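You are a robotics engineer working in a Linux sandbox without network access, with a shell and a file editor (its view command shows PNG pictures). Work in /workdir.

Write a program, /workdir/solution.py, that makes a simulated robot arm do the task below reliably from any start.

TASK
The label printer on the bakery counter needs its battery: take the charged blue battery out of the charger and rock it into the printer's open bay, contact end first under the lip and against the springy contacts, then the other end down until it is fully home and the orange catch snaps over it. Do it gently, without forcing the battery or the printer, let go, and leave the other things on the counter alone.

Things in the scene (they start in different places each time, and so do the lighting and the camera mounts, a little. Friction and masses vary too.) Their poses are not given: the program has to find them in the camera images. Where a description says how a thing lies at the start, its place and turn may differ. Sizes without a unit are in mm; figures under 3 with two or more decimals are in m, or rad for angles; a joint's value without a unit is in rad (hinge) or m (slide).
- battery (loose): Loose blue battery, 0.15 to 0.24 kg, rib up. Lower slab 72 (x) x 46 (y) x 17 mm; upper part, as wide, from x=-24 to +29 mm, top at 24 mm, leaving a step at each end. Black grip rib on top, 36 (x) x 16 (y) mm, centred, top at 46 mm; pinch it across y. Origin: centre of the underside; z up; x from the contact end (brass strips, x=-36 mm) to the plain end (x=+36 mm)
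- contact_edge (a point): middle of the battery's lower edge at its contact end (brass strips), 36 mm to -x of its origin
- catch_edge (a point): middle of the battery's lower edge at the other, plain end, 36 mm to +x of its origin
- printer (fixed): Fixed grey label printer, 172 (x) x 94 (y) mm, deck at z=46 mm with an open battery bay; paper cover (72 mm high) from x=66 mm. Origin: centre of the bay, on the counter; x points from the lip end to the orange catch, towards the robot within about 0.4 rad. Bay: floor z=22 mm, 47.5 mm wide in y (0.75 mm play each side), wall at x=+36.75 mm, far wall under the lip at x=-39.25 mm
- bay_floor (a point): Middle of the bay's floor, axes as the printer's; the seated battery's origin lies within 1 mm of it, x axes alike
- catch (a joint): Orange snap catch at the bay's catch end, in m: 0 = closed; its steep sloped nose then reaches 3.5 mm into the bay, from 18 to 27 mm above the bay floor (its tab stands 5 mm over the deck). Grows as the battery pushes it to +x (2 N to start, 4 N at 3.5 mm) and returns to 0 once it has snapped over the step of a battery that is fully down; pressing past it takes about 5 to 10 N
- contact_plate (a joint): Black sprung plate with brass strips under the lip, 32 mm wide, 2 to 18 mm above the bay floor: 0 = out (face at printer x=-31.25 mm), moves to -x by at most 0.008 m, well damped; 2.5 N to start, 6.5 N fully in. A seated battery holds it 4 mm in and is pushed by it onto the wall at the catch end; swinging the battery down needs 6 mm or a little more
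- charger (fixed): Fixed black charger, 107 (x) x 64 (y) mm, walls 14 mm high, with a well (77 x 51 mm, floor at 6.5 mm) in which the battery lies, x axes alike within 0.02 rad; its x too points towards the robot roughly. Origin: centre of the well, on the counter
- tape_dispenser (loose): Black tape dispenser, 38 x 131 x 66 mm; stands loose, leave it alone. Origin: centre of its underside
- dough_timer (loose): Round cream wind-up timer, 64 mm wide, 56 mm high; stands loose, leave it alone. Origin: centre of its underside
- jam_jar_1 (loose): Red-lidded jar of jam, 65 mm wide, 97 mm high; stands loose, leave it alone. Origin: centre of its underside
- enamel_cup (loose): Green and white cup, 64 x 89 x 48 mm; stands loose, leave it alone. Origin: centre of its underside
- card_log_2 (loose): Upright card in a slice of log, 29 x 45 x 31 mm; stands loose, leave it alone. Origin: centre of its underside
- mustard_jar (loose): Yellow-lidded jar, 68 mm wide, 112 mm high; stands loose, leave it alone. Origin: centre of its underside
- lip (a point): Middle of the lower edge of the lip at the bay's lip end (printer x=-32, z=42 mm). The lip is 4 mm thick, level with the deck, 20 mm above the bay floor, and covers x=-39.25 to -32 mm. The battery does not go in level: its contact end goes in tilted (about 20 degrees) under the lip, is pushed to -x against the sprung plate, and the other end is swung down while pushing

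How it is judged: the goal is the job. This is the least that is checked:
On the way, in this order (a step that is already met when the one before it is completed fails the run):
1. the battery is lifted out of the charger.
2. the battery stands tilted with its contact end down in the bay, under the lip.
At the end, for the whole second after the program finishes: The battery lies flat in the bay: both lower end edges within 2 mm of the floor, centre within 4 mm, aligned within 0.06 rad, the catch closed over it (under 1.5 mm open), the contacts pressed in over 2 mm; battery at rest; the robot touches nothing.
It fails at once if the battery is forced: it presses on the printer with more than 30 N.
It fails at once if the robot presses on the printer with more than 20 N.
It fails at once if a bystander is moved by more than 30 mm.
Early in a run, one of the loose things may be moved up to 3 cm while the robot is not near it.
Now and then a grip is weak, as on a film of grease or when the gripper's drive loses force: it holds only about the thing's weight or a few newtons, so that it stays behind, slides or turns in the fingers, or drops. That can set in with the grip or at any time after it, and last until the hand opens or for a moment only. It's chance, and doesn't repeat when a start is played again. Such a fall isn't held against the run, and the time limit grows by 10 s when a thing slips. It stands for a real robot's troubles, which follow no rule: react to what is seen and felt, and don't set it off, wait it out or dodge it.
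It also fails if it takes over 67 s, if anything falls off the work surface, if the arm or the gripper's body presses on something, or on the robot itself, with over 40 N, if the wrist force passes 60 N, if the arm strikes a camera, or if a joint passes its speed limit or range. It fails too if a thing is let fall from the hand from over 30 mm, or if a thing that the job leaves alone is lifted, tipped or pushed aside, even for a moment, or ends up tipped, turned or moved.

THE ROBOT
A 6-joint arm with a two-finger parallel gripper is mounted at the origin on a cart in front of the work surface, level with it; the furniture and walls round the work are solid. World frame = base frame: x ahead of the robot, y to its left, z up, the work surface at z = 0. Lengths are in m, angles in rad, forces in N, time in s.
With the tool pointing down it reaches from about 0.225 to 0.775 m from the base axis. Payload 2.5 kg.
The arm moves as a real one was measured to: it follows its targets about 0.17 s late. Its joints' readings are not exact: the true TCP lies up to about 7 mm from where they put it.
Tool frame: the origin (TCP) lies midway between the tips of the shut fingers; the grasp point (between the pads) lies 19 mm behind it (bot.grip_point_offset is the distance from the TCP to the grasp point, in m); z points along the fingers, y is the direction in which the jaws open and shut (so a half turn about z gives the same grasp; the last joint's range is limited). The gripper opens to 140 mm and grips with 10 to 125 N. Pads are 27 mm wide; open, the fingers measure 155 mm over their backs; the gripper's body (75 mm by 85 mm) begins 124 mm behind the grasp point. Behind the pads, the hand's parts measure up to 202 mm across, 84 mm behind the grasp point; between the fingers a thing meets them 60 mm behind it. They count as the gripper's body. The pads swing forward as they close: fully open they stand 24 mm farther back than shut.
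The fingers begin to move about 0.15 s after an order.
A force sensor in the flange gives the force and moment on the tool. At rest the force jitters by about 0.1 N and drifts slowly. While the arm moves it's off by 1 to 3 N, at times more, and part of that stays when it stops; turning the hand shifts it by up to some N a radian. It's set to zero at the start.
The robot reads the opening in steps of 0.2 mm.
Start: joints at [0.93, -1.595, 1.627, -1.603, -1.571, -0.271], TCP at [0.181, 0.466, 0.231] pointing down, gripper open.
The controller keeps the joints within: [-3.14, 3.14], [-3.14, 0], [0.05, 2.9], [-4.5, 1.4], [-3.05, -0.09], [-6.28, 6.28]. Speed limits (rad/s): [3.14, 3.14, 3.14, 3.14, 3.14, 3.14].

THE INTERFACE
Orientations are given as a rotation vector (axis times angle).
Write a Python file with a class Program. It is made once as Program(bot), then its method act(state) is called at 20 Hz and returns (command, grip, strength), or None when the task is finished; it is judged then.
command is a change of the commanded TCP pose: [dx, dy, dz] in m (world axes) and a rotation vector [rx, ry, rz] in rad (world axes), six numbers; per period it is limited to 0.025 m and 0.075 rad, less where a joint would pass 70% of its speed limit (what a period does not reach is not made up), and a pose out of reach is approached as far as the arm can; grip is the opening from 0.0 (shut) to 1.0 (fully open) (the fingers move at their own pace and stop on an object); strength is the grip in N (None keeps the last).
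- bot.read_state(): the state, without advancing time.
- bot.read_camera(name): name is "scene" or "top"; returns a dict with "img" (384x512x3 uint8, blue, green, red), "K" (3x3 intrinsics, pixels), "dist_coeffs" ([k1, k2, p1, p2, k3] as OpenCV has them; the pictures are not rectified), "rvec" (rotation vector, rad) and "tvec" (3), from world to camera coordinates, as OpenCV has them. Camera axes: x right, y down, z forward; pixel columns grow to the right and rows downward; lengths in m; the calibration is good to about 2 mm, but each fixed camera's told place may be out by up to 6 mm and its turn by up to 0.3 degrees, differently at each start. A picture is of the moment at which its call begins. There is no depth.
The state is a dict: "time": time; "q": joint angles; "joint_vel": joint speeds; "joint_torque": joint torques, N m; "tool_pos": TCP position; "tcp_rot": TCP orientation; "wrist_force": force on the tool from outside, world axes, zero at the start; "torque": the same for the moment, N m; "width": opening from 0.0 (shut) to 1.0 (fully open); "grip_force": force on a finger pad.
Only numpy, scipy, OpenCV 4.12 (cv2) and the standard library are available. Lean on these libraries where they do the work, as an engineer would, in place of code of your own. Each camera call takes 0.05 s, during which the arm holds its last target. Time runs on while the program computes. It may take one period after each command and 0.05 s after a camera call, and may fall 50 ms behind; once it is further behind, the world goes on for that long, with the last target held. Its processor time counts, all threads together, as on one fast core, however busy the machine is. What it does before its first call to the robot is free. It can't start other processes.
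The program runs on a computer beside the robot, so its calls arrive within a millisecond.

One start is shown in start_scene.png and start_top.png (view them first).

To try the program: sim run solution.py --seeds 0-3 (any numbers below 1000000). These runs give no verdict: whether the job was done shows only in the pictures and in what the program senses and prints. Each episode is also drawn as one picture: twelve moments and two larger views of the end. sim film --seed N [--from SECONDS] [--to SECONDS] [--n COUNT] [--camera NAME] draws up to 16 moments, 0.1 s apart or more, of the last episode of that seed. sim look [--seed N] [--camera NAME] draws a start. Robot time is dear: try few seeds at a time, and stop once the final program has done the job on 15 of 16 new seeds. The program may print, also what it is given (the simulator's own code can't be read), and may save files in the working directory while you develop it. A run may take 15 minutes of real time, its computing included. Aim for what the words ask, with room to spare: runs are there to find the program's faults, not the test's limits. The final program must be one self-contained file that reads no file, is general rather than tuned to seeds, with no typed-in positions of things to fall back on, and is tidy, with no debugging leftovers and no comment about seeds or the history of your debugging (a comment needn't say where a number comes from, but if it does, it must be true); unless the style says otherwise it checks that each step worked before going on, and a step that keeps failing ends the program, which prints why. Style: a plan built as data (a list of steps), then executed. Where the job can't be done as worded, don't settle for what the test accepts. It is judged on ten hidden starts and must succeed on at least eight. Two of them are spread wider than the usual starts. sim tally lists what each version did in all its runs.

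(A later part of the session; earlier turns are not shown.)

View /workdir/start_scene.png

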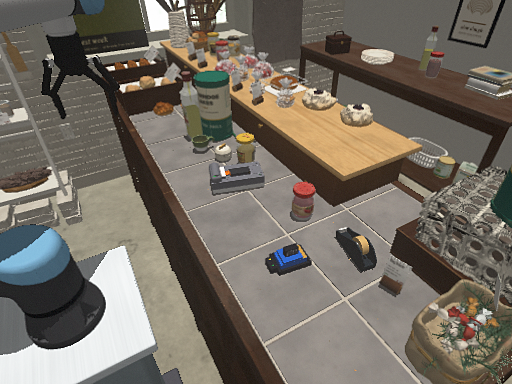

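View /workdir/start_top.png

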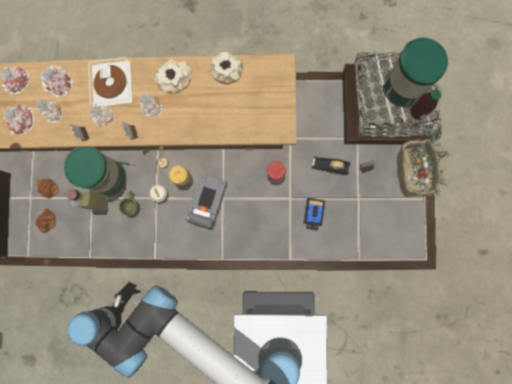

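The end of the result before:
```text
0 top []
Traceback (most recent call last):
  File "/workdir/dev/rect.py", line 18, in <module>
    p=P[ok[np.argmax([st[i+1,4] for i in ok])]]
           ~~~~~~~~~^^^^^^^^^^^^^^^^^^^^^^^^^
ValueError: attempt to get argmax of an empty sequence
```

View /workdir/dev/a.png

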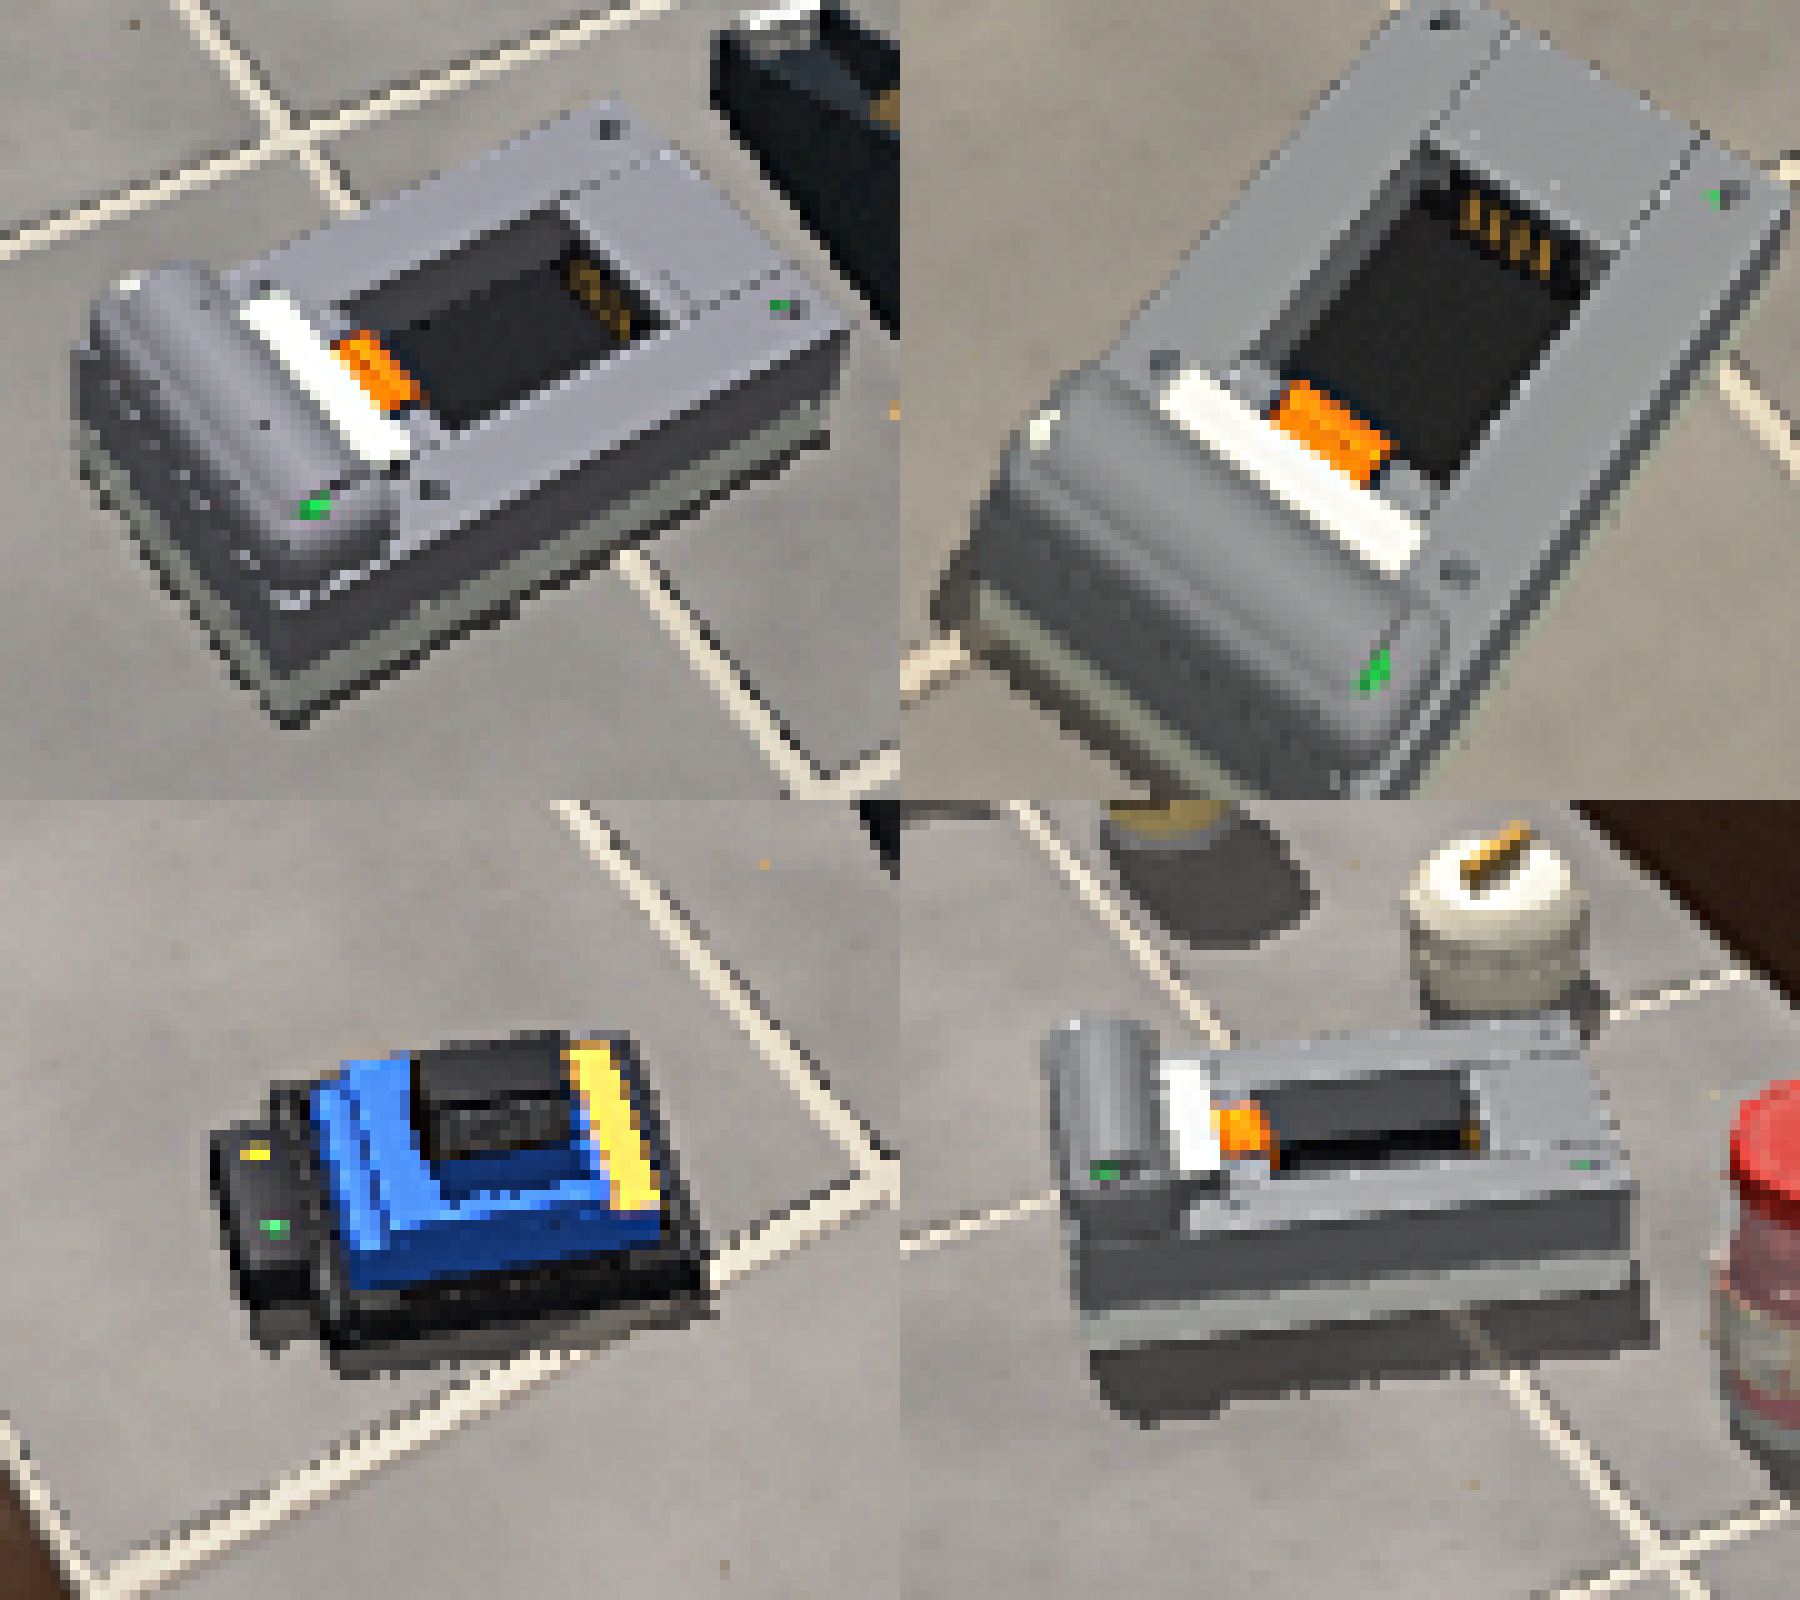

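```bash
cd /workdir; cat > dev/vis.py <<'E'
import cv2, numpy as np
from scipy.spatial.transform import Rotation
MM=1e-3
def rot(x=0.,y=0.,z=0.): return Rotation.from_rotvec([x,y,z]).as_matrix()
class Pose:
    def __init__(s,p=(0,0,0),R=np.eye(3)): s.p,s.R=np.array(p,float),R
    def __matmul__(s,o): return Pose(s.p+s.R@o.p,s.R@o.R)
    def inv(s): return Pose(-s.R.T@s.p,s.R.T)
    def __call__(s,pts): return np.asarray(pts)@s.R.T+s.p
    @property
    def yaw(s): return np.arctan2(s.R[1,0],s.R[0,0])
def flat(x,y,z,a): return Pose((x,y,z),rot(z=a))
class Picture:
    def __init__(s,shots,name):
        c=shots[0];s.name=name
        s.img=np.mean([e['img'] for e in shots],0,dtype=np.float32)
        s.K,s.dist,s.rvec,s.tvec=c['K'],c['dist_coeffs'],c['rvec'],c['tvec']
        s.pose=Pose(s.tvec,cv2.Rodrigues(s.rvec)[0]).inv()
    def project(s,P):
        P=np.asarray(P,float);c=s.pose.inv()(P);n=c[...,:2]/c[...,2:]
        n=n*(1+s.dist[0]*(n**2).sum(-1,keepdims=True))
        return n@s.K[:2,:2].T+s.K[:2,2]
    def rays(s,uv):
        n=cv2.undistortPoints(np.asarray(uv,float).reshape(-1,1,2),s.K,s.dist).reshape(-1,2)
        return np.c_[n,np.ones(len(n))]@s.pose.R.T
    def on_plane(s,uv,z):
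        d=s.rays(uv);o=s.pose.p;return o+d*((z-o[2])/d[:,2])[:,None]
    def rectify(s,pose,xs,ys):
        X,Y=np.meshgrid(xs,ys);uv=s.project(pose(np.stack([X,Y,0*X],-1))).astype('float32')
        return cv2.remap(s.img,uv,None,cv2.INTER_LINEAR)
def rough_printer(pic):
    st=3*MM;xs=np.arange(.2,.85,st);ys=np.arange(-.65,.65,st)
    m=pic.rectify(Pose((0,0,.046)),xs,ys)
    def feat(m): return np.dstack([m.mean(2),m[...,2]-m[...,0]])
    m=feat(m);g=np.arange(-24,25)*3.;X,Y=np.meshgrid(g,g);best=(-1,)
    for a in np.pi+np.arange(-1.2,1.21,.1):
        x=np.cos(a)*X+np.sin(a)*Y;y=abs(-np.sin(a)*X+np.cos(a)*Y)
        T=np.full(X.shape+(3,),150,'float32')
        T[(x>-32)&(x<37)&(y<24)]=50;T[(x>34)&(x<50)&(y<12)]=(70,130,235);T[(x>50)&(x<64)&(y<28)]=235
        T=feat(cv2.GaussianBlur(T,(0,0),1.))
        r=cv2.matchTemplate(m,T,cv2.TM_CCOEFF_NORMED,mask=((abs(x)<68)&(y<42)).astype('float32'))
        r[~np.isfinite(r)]=0
        _,v,_,(i,j)=cv2.minMaxLoc(r)
        if v>best[0]:best=(v,xs[i+24],ys[j+24],a)
    return best
if __name__=='__main__':
    import pickle,time
    rows=[]
    for k in range(4):
        d=pickle.load(open('data/g%02d.pkl'%k,'rb'));P={n:Picture(d[n],n) for n in('top','scene')}
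        t=time.time();b=rough_printer(P['top']);print(b,time.time()-t);row=[]
        for n in P:
            r=P[n].rectify(flat(b[1],b[2],.046,b[3]),np.arange(-.1,.11,.00025),np.arange(-.055,.055,.00025)).astype('uint8')
            for x in range(0,840,40): cv2.line(r,(x,0),(x,30 if x==400 else 12),(0,0,255))
            row.append(r)
        rows.append(np.hstack(row))
    cv2.imwrite('dev/c.png',np.vstack(rows))
E
python3 dev/vis.py
```

```text
(0.9499979019165039, np.float64(0.5480000000000003), np.float64(-0.15499999999999958), np.float64(3.2415926535897945)) 1.080479621887207
(0.9756737351417542, np.float64(0.48500000000000026), np.float64(-0.2719999999999997), np.float64(3.4415926535897947)) 1.0342378616333008
(0.9803698062896729, np.float64(0.5600000000000003), np.float64(0.21100000000000074), np.float64(2.7415926535897936)) 1.0948443412780762
(0.9680898785591125, np.float64(0.5570000000000004), np.float64(0.13600000000000068), np.float64(2.7415926535897936)) 1.0821175575256348
```

View /workdir/dev/c.png

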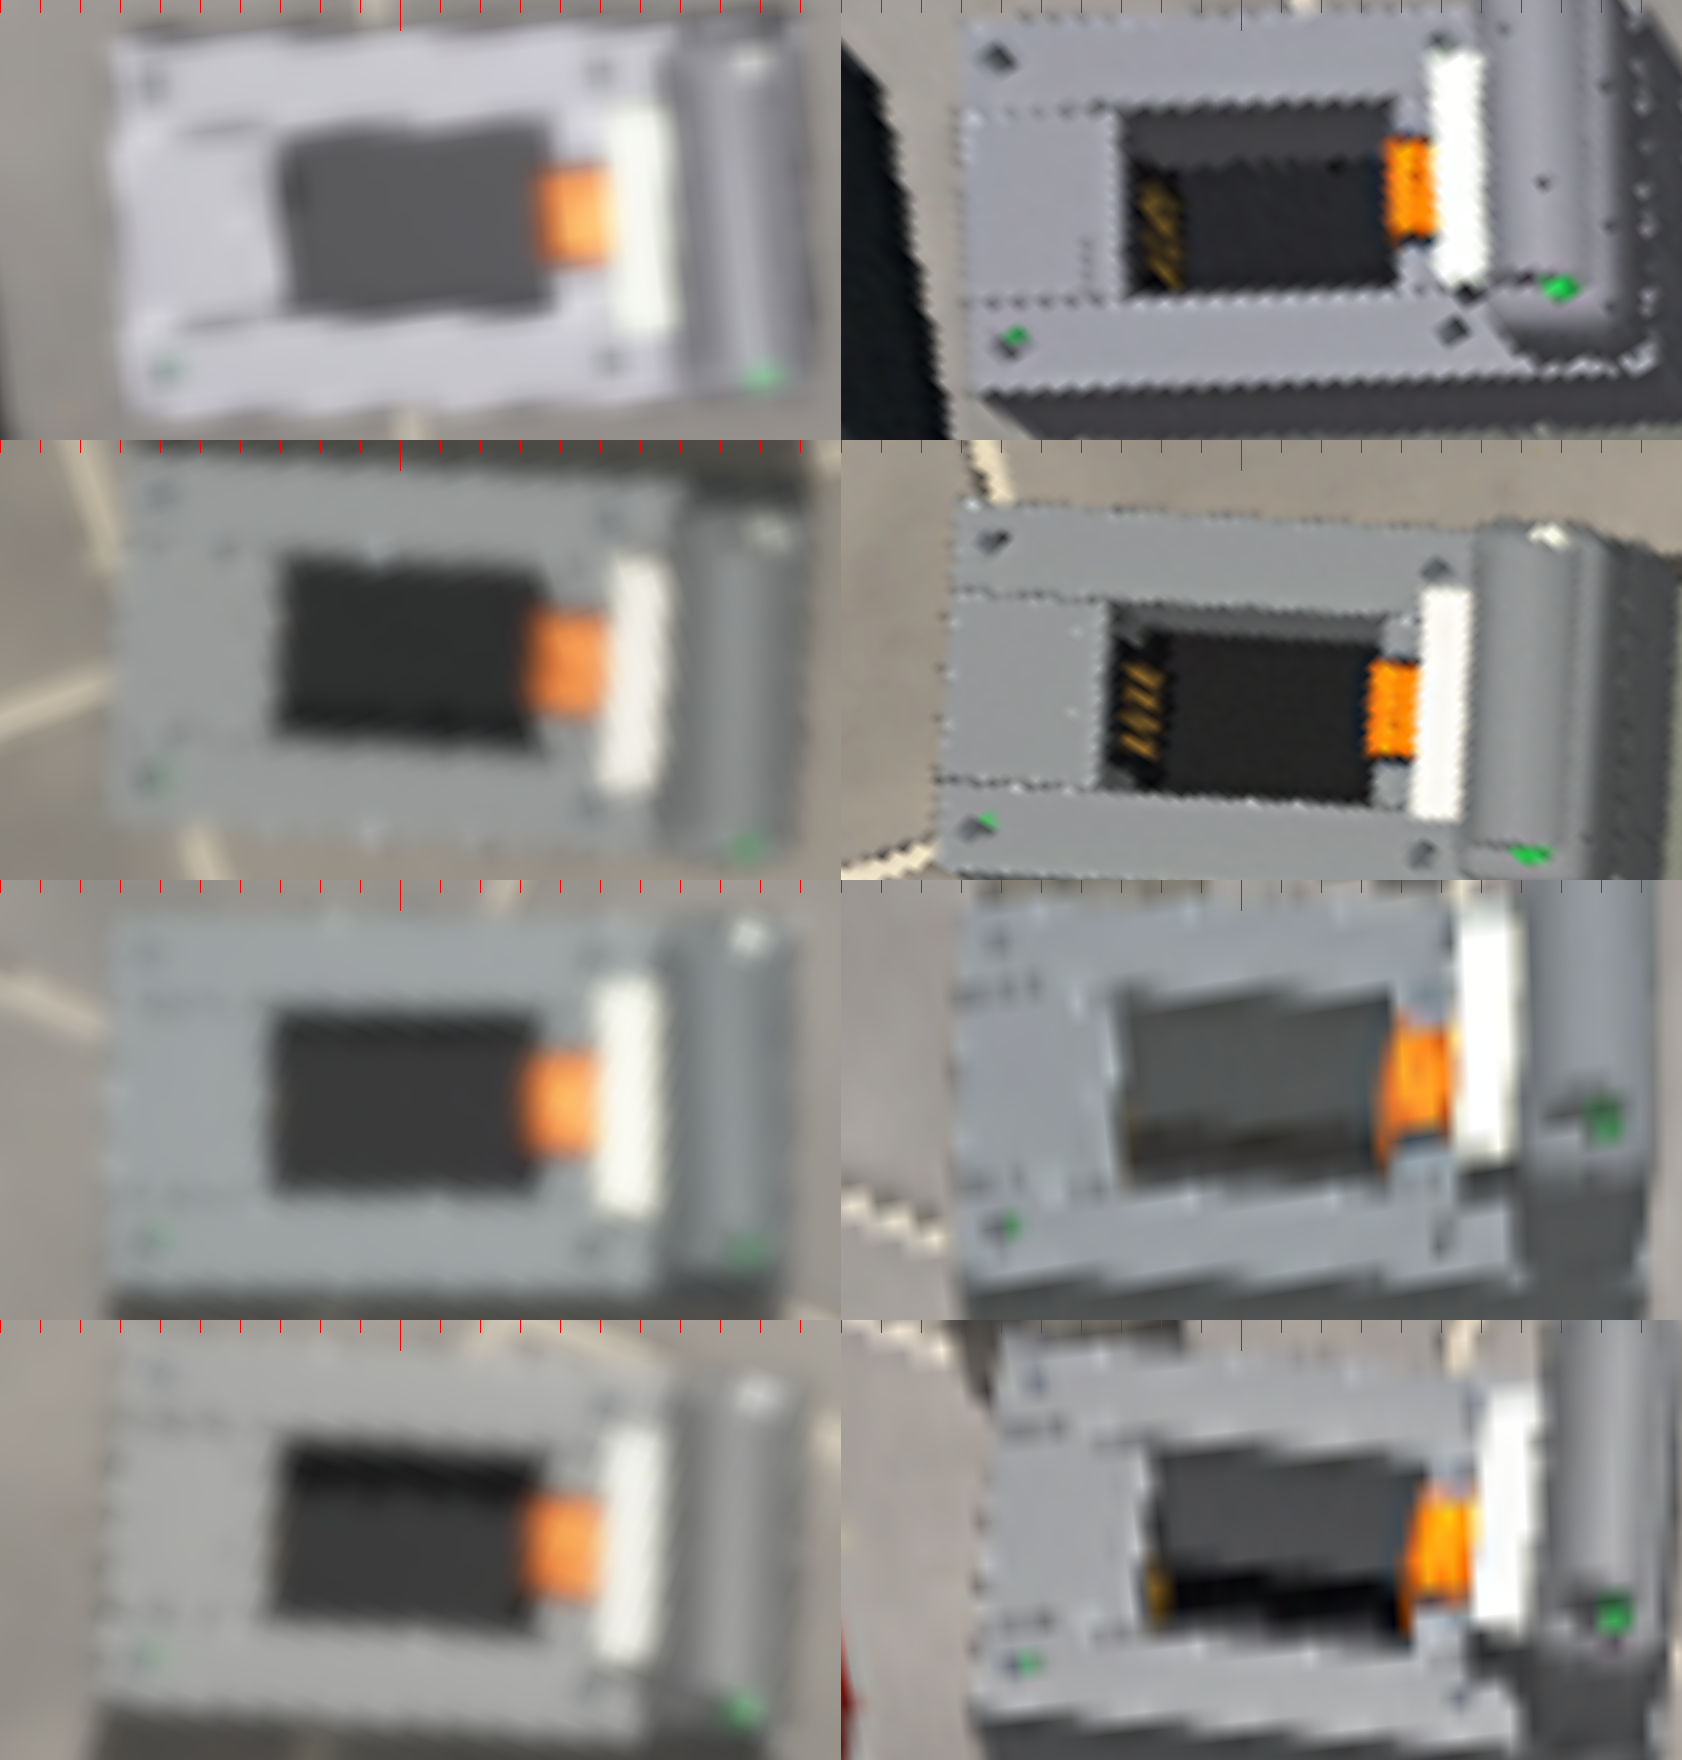

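```bash
cd /workdir; cat > dev/fit.py <<'E'
import sys;sys.path.insert(0,'/workdir/dev')
from vis import *
SUB=2
BLUR={'top':(0.6,1.05),'scene':(0.9,0.8)}
def cast(boxes,o,d):
    inv=1/d
    near=np.full(d.shape[1],np.inf,'float32');lab=np.zeros(d.shape[1],np.uint8)
    for m,*b in boxes:
        b=(np.reshape(b,(3,2))*MM-o[:,None]).astype('float32')
        t0=b[:,:1]*inv;t1=b[:,1:]*inv
        lo=np.minimum(t0,t1);t=lo.max(0);hit=(t<np.maximum(t0,t1).min(0))&(t<near)
        near[hit]=t[hit];lab[hit]=3*m+lo[:,hit].argmax(0)
    return lab
class Patch:
    def __init__(s,pic,boxes,pose,margin=5):
        s.pic,s.boxes=pic,boxes
        c=np.array([(x,y,z) for b in boxes for x in b[1:3] for y in b[3:5] for z in b[5:7]])*MM
        uv=pic.project(pose(c));lo=np.maximum(uv.min(0).astype(int)-margin,0);hi=np.minimum(uv.max(0).astype(int)+margin+1,(512,384))
        s.size=tuple(hi-lo);b,s.blur=BLUR[pic.name]
        s.img=cv2.GaussianBlur(pic.img[lo[1]:hi[1],lo[0]:hi[0]],(0,0),b)
        u,v=np.meshgrid(*[lo[i]+(np.arange(s.size[i]*SUB)+.5)/SUB-.5 for i in(0,1)])
        s.shape=u.shape
        j=np.random.default_rng(0).uniform(-.5,.5,(2,)+u.shape)/SUB
        s.rays=pic.rays(np.dstack([u+j[0],v+j[1]])).T.astype('float32')
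    def labels(s,pose,boxes=None):
        return cast(boxes or s.boxes,pose.inv()(s.pic.pose.p),pose.R.T.astype('float32')@s.rays).reshape(s.shape)
    def soften(s,a): return cv2.GaussianBlur(cv2.resize(a,s.size,interpolation=cv2.INTER_AREA),(0,0),s.blur)
    def paint(s,lab,mask):
        ids=np.unique(lab);A=np.stack([s.soften((lab==i).astype('float32'))[mask] for i in ids],1);y=s.img[mask];w=np.ones(len(y))
        for _ in range(3):
            Aw=A.T*w;col=np.linalg.solve(Aw@A+.02*np.eye(len(ids)),Aw@y+.02*y.mean(0));r=y-A@col
            w=1/(1+(r**2).mean(1)/12**2)
        pal=np.tile(y.mean(0),(64,1)).astype('float32');pal[ids]=col
        return pal,r,w,A
def fit(patches,place,steps,masker,iters=8,prior=None):
    # place(x) -> list of (pose, boxes)
    x=np.zeros(len(steps));steps=np.array(steps)
    for it in range(iters):
        H=np.diag(1e-3*np.ones(len(x)) if prior is None else (steps/prior)**2);g=-H@(x/steps);cost=[]
        base=place(x);h=.5 if it>2 else 1.
        pert=[(place(x+h*e),place(x-h*e)) for e in np.diag(steps)]
        for i,p in enumerate(patches):
            lab=p.labels(*base[i]);mask=masker(p,lab);pal,r,w,A=p.paint(lab,mask)
            J=np.stack([p.soften(pal[p.labels(*a[i])]-pal[p.labels(*b[i])])[mask]/(2*h) for a,b in pert],-1)
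            Aw=A.T*w;J=J-(A@np.linalg.solve(Aw@A+.02*np.eye(A.shape[1]),Aw@J.reshape(len(A),-1))).reshape(J.shape)
            J=J.reshape(-1,len(x));W=np.repeat(w,r.shape[1])/20**2
            H=H+(J.T*W)@J;g=g+(J.T*W)@r.ravel();cost.append(np.mean(1-w));p.last=(lab,pal,mask)
        x=x+np.clip(np.linalg.solve(H,g),-3,3)*steps
    return x,cost,np.sqrt(np.diag(np.linalg.inv(H)))*steps
def show(p,f=8):
    lab,pal,mask=p.last;m=p.soften(pal[lab])
    o=np.hstack([p.img,m,(128+2*(p.img-m))*mask[...,None]]).clip(0,255).astype('uint8');return cv2.resize(o,None,fx=f,fy=f,interpolation=cv2.INTER_NEAREST)
def sheet(rows,fn):
    def pad(a,h,w): return cv2.copyMakeBorder(a,0,h-a.shape[0],0,w-a.shape[1],0)
    rows=[np.hstack([pad(a,max(b.shape[0] for b in r),a.shape[1]) for a in r]) for r in rows]
    cv2.imwrite(fn,np.vstack([pad(a,a.shape[0],max(b.shape[1] for b in rows)) for a in rows]))
def printer(d):
    x0,zb,c0,c1,cy,w0,w1,wy,wz,cz=d
    return [(1,x0,100,23.75,47,zb,46),(1,x0,100,-47,-23.75,zb,46),(1,x0,-39.25,-24,24,zb,46),(1,-40,-32,-24,24,42,46),(1,36.75,100,-24,24,zb,46),
     (2,x0,100,-47,47,2,zb),(3,-39,36.7,-23.7,23.7,20,22),(3,-39,36.7,23.7,24,22,45.9),(3,-39,36.7,-24,-23.7,22,45.9),(4,-39,-31.25,-16,16,24,40),
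     (5,c0,c1,-cy,cy,40,cz),(6,w0,w1,-wy,wy,wz-1,wz),(7,66,98,-44,44,46,70)]
def inner(p,lab):
    bad=cv2.resize(((lab==0)|(lab//3==7)).astype('float32'),p.size,interpolation=cv2.INTER_AREA)>.3
    return cv2.dilate(bad.astype('uint8'),np.ones((3,3)))==0
if __name__=='__main__':
    import pickle,time
    D=np.array([-72,18,35,50,12,50,65,29,54,51.]);pats=[];poses=[]
    for k in range(4):
        d=pickle.load(open('data/g%02d.pkl'%k,'rb'));P={n:Picture(d[n],n) for n in('top','scene')}
        b=rough_printer(P['top']);p0=flat(b[1],b[2],0,b[3])
        for n in P:
            p=Patch(P[n],printer(D),p0,8);t=time.time()
            x,c,sd=fit([p],lambda x:[(p0@flat(x[0],x[1],0,x[2]),None)],[.002,.002,.03],inner,12)
            q=p0@flat(x[0],x[1],0,x[2]);print(k,n,q.p.round(4),round(q.yaw,4),np.round(c,2),sd.round(4),round(time.time()-t,2));pats.append(p);poses.append(q)
    N=len(pats)
    f=lambda x:[(poses[i]@flat(x[3*i],x[3*i+1],0,x[3*i+2]),printer(D+x[3*N:])) for i in range(N)]
    x,c,sd=fit(pats,f,[.002,.002,.03]*N+[2]*len(D),inner,8)
    print((D+x[3*N:]).round(1),sd[3*N:].round(1),np.round(c,2));print([round(a[0].yaw,4) for a in f(x)])
    sheet([[show(pats[2*k],4),show(pats[2*k+1],4)] for k in range(4)],'dev/c.png')
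E
python3 dev/fit.py
```

View /workdir/dev/c.png

```text
0 top [ 0.5463 -0.1555  0.    ] -3.078 [0.17] [0.0002 0.0002 0.0043] 0.28
0 scene [ 0.5455 -0.1491  0.    ] -3.076 [0.15] [0.0001 0.0001 0.0014] 0.61
1 top [ 0.4839 -0.2711  0.    ] -2.7821 [0.1] [0.0002 0.0002 0.0034] 0.34
1 scene [ 0.4901 -0.2797  0.    ] -2.7877 [0.22] [0.0001 0.0001 0.0017] 0.81
2 top [0.5607 0.2107 0.    ] 2.7428 [0.1] [0.0002 0.0002 0.0041] 0.38
2 scene [0.5587 0.2159 0.    ] 2.7428 [0.14] [0.0002 0.0002 0.0032] 0.25
3 top [0.5579 0.1374 0.    ] 2.8095 [0.18] [0.0002 0.0002 0.0047] 0.31
3 scene [0.5493 0.1396 0.    ] 2.8073 [0.19] [0.0002 0.0001 0.0024] 0.32
[-71.5  21.2  35.7  50.7  11.6  52.3  65.1  27.8  56.5  47.7] [0.5 0.1 0.1 0.3 0.2 0.2 1.  0.2 0.3 0.2] [0.16 0.09 0.1  0.1  0.1  0.09 0.17 0.14]
[np.float64(-3.0731), np.float64(-3.0742), np.float64(-2.7824), np.float64(-2.7822), np.float64(2.7515), np.float64(2.7429), np.float64(2.8121), np.float64(2.8194)]
```

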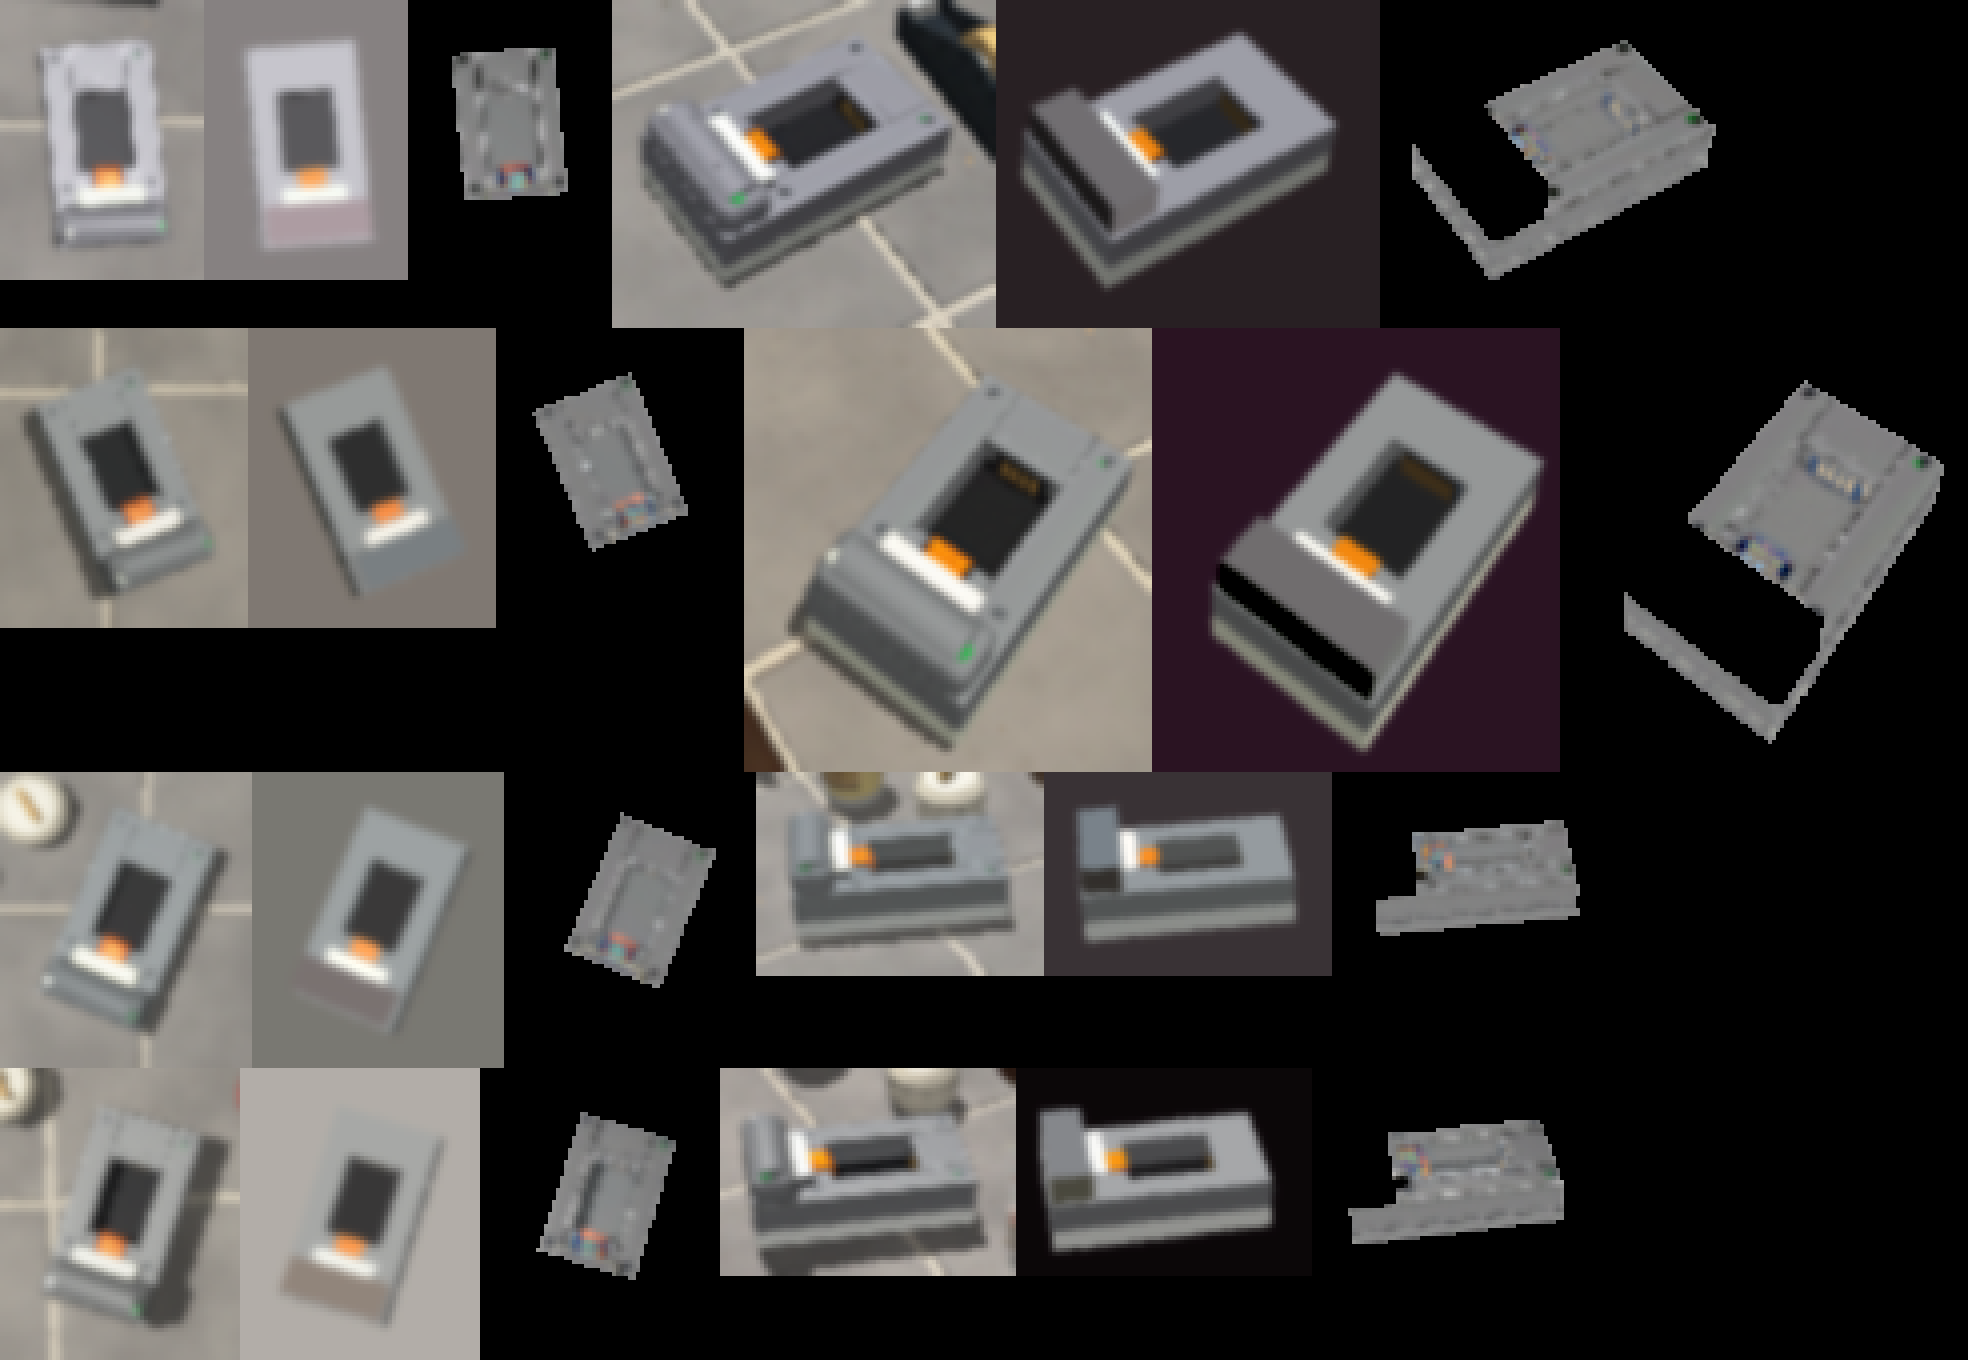

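```bash
cd /workdir; cat > dev/bat.py <<'E'
import sys;sys.path.insert(0,'/workdir/dev')
from fit import *
def battery(d=(-35.5,-25,21,17.3)):
    return [(1,-36,36,-23,23,0,17),(1,-24,29,-23,23,17,24),(2,-18,18,-8,8,24,46),(3,d[0],d[1],-d[2],d[2],16.9,d[3])]
def charger(d=(-44.5,44.5,62.5,20,7.5)):
    x0,x1,x2,y,z=d
    return [(4,x0,x1,-32,32,-6.5,7.5),(4,x1,x2,-y,y,-6.5,z)]
def rough_battery(pic):
    im=pic.img;m=((im[...,0]-im[...,2]>60)&(im[...,0]-im[...,1]>.3*im[...,0])).astype('uint8')
    N,l,st,ce=cv2.connectedComponentsWithStats(m);i=1+np.argmax(st[1:,4])
    P=pic.on_plane(np.argwhere(l==i)[:,::-1],.03)[:,:2];c=P.mean(0)
    v,u=np.nonzero(im[...,2]-im[...,0]>70);Q=pic.on_plane(np.c_[u,v],.024)[:,:2];Q=Q[np.linalg.norm(Q-c,axis=1)<.045].mean(0)
    e=(c-Q)/np.linalg.norm(c-Q);c=c-.007*e
    return flat(c[0],c[1],.0065,np.arctan2(e[1],e[0]))
if __name__=='__main__':
    import pickle,time
    D=np.array([-35.5,-25,21,17.3,-44.5,44.5,62.5,20,7.5]);pats=[];poses=[]
    B=lambda D:battery(D[:4])+charger(D[4:])
    mk=lambda p,l:cv2.resize((l>0).astype('float32'),p.size,interpolation=cv2.INTER_AREA)>.1
    for k in range(4):
        d=pickle.load(open('data/g%02d.pkl'%k,'rb'));P={n:Picture(d[n],n) for n in('top','scene')}
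        p0=rough_battery(P['top']);print(p0.p,p0.yaw)
        for n in P:
            p=Patch(P[n],B(D),p0,8);t=time.time()
            x,c,sd=fit([p],lambda x:[(p0@flat(x[0],x[1],0,x[2]),None)],[.002,.002,.05],mk,14)
            q=p0@flat(x[0],x[1],0,x[2]);print(k,n,q.p.round(4),round(q.yaw,4),np.round(c,2),sd.round(4),round(time.time()-t,2));pats.append(p);poses.append(q)
    N=len(pats)
    f=lambda x:[(poses[i]@flat(x[3*i],x[3*i+1],0,x[3*i+2]),B(D+x[3*N:])) for i in range(N)]
    x,c,sd=fit(pats,f,[.002,.002,.03]*N+[1.5]*len(D),mk,8)
    print((D+x[3*N:]).round(1),sd[3*N:].round(1),np.round(c,2));print([round(a[0].yaw,4) for a in f(x)])
    sheet([[show(pats[2*k],5),show(pats[2*k+1],5)] for k in range(4)],'dev/c.png')
E
python3 dev/bat.py
```

View /workdir/dev/c.png

```text
[0.53156678 0.20671908 0.0065    ] 2.678781406479604
0 top [0.5348 0.207  0.0065] 2.6996 [0.2] [0.0001 0.0002 0.005 ] 0.08
0 scene [0.533  0.2099 0.0065] 2.6922 [0.16] [0.0001 0.0001 0.0037] 0.07
[0.45052851 0.15238319 0.0065    ] -2.990879765283289
1 top [0.4532 0.1549 0.0065] -2.9498 [0.22] [0.0001 0.0001 0.004 ] 0.07
1 scene [0.4597 0.1446 0.0065] -2.9533 [0.24] [0.0001 0.0001 0.0033] 0.09
[ 0.64266396 -0.02320697  0.0065    ] -2.5873982905621604
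2 top [ 0.6467 -0.0218  0.0065] -2.5718 [0.25] [0.0001 0.0001 0.0035] 0.08
2 scene [ 0.6451 -0.0203  0.0065] -2.5798 [0.17] [0.0001 0.0001 0.0032] 0.08
[ 0.46652501 -0.22827923  0.0065    ] 2.7970600599810354
3 top [ 0.47   -0.2322  0.0065] 2.812 [0.31] [0.0001 0.0001 0.0045] 0.08
3 scene [ 0.462  -0.2304  0.0065] 2.7986 [0.4] [0.0001 0.0001 0.0021] 0.14
[-36.1 -24.5  23.2  18.2 -44.5  45.3  61.9  19.2  10. ] [0.1 0.2 0.1 0.2 0.1 0.2 0.1 0.1 0.3] [0.16 0.14 0.19 0.22 0.21 0.14 0.27 0.38]
[np.float64(2.6952), np.float64(2.6919), np.float64(-2.9526), np.float64(-2.9545), np.float64(-2.5771), np.float64(-2.5776), np.float64(2.8159), np.float64(2.8081)]
```

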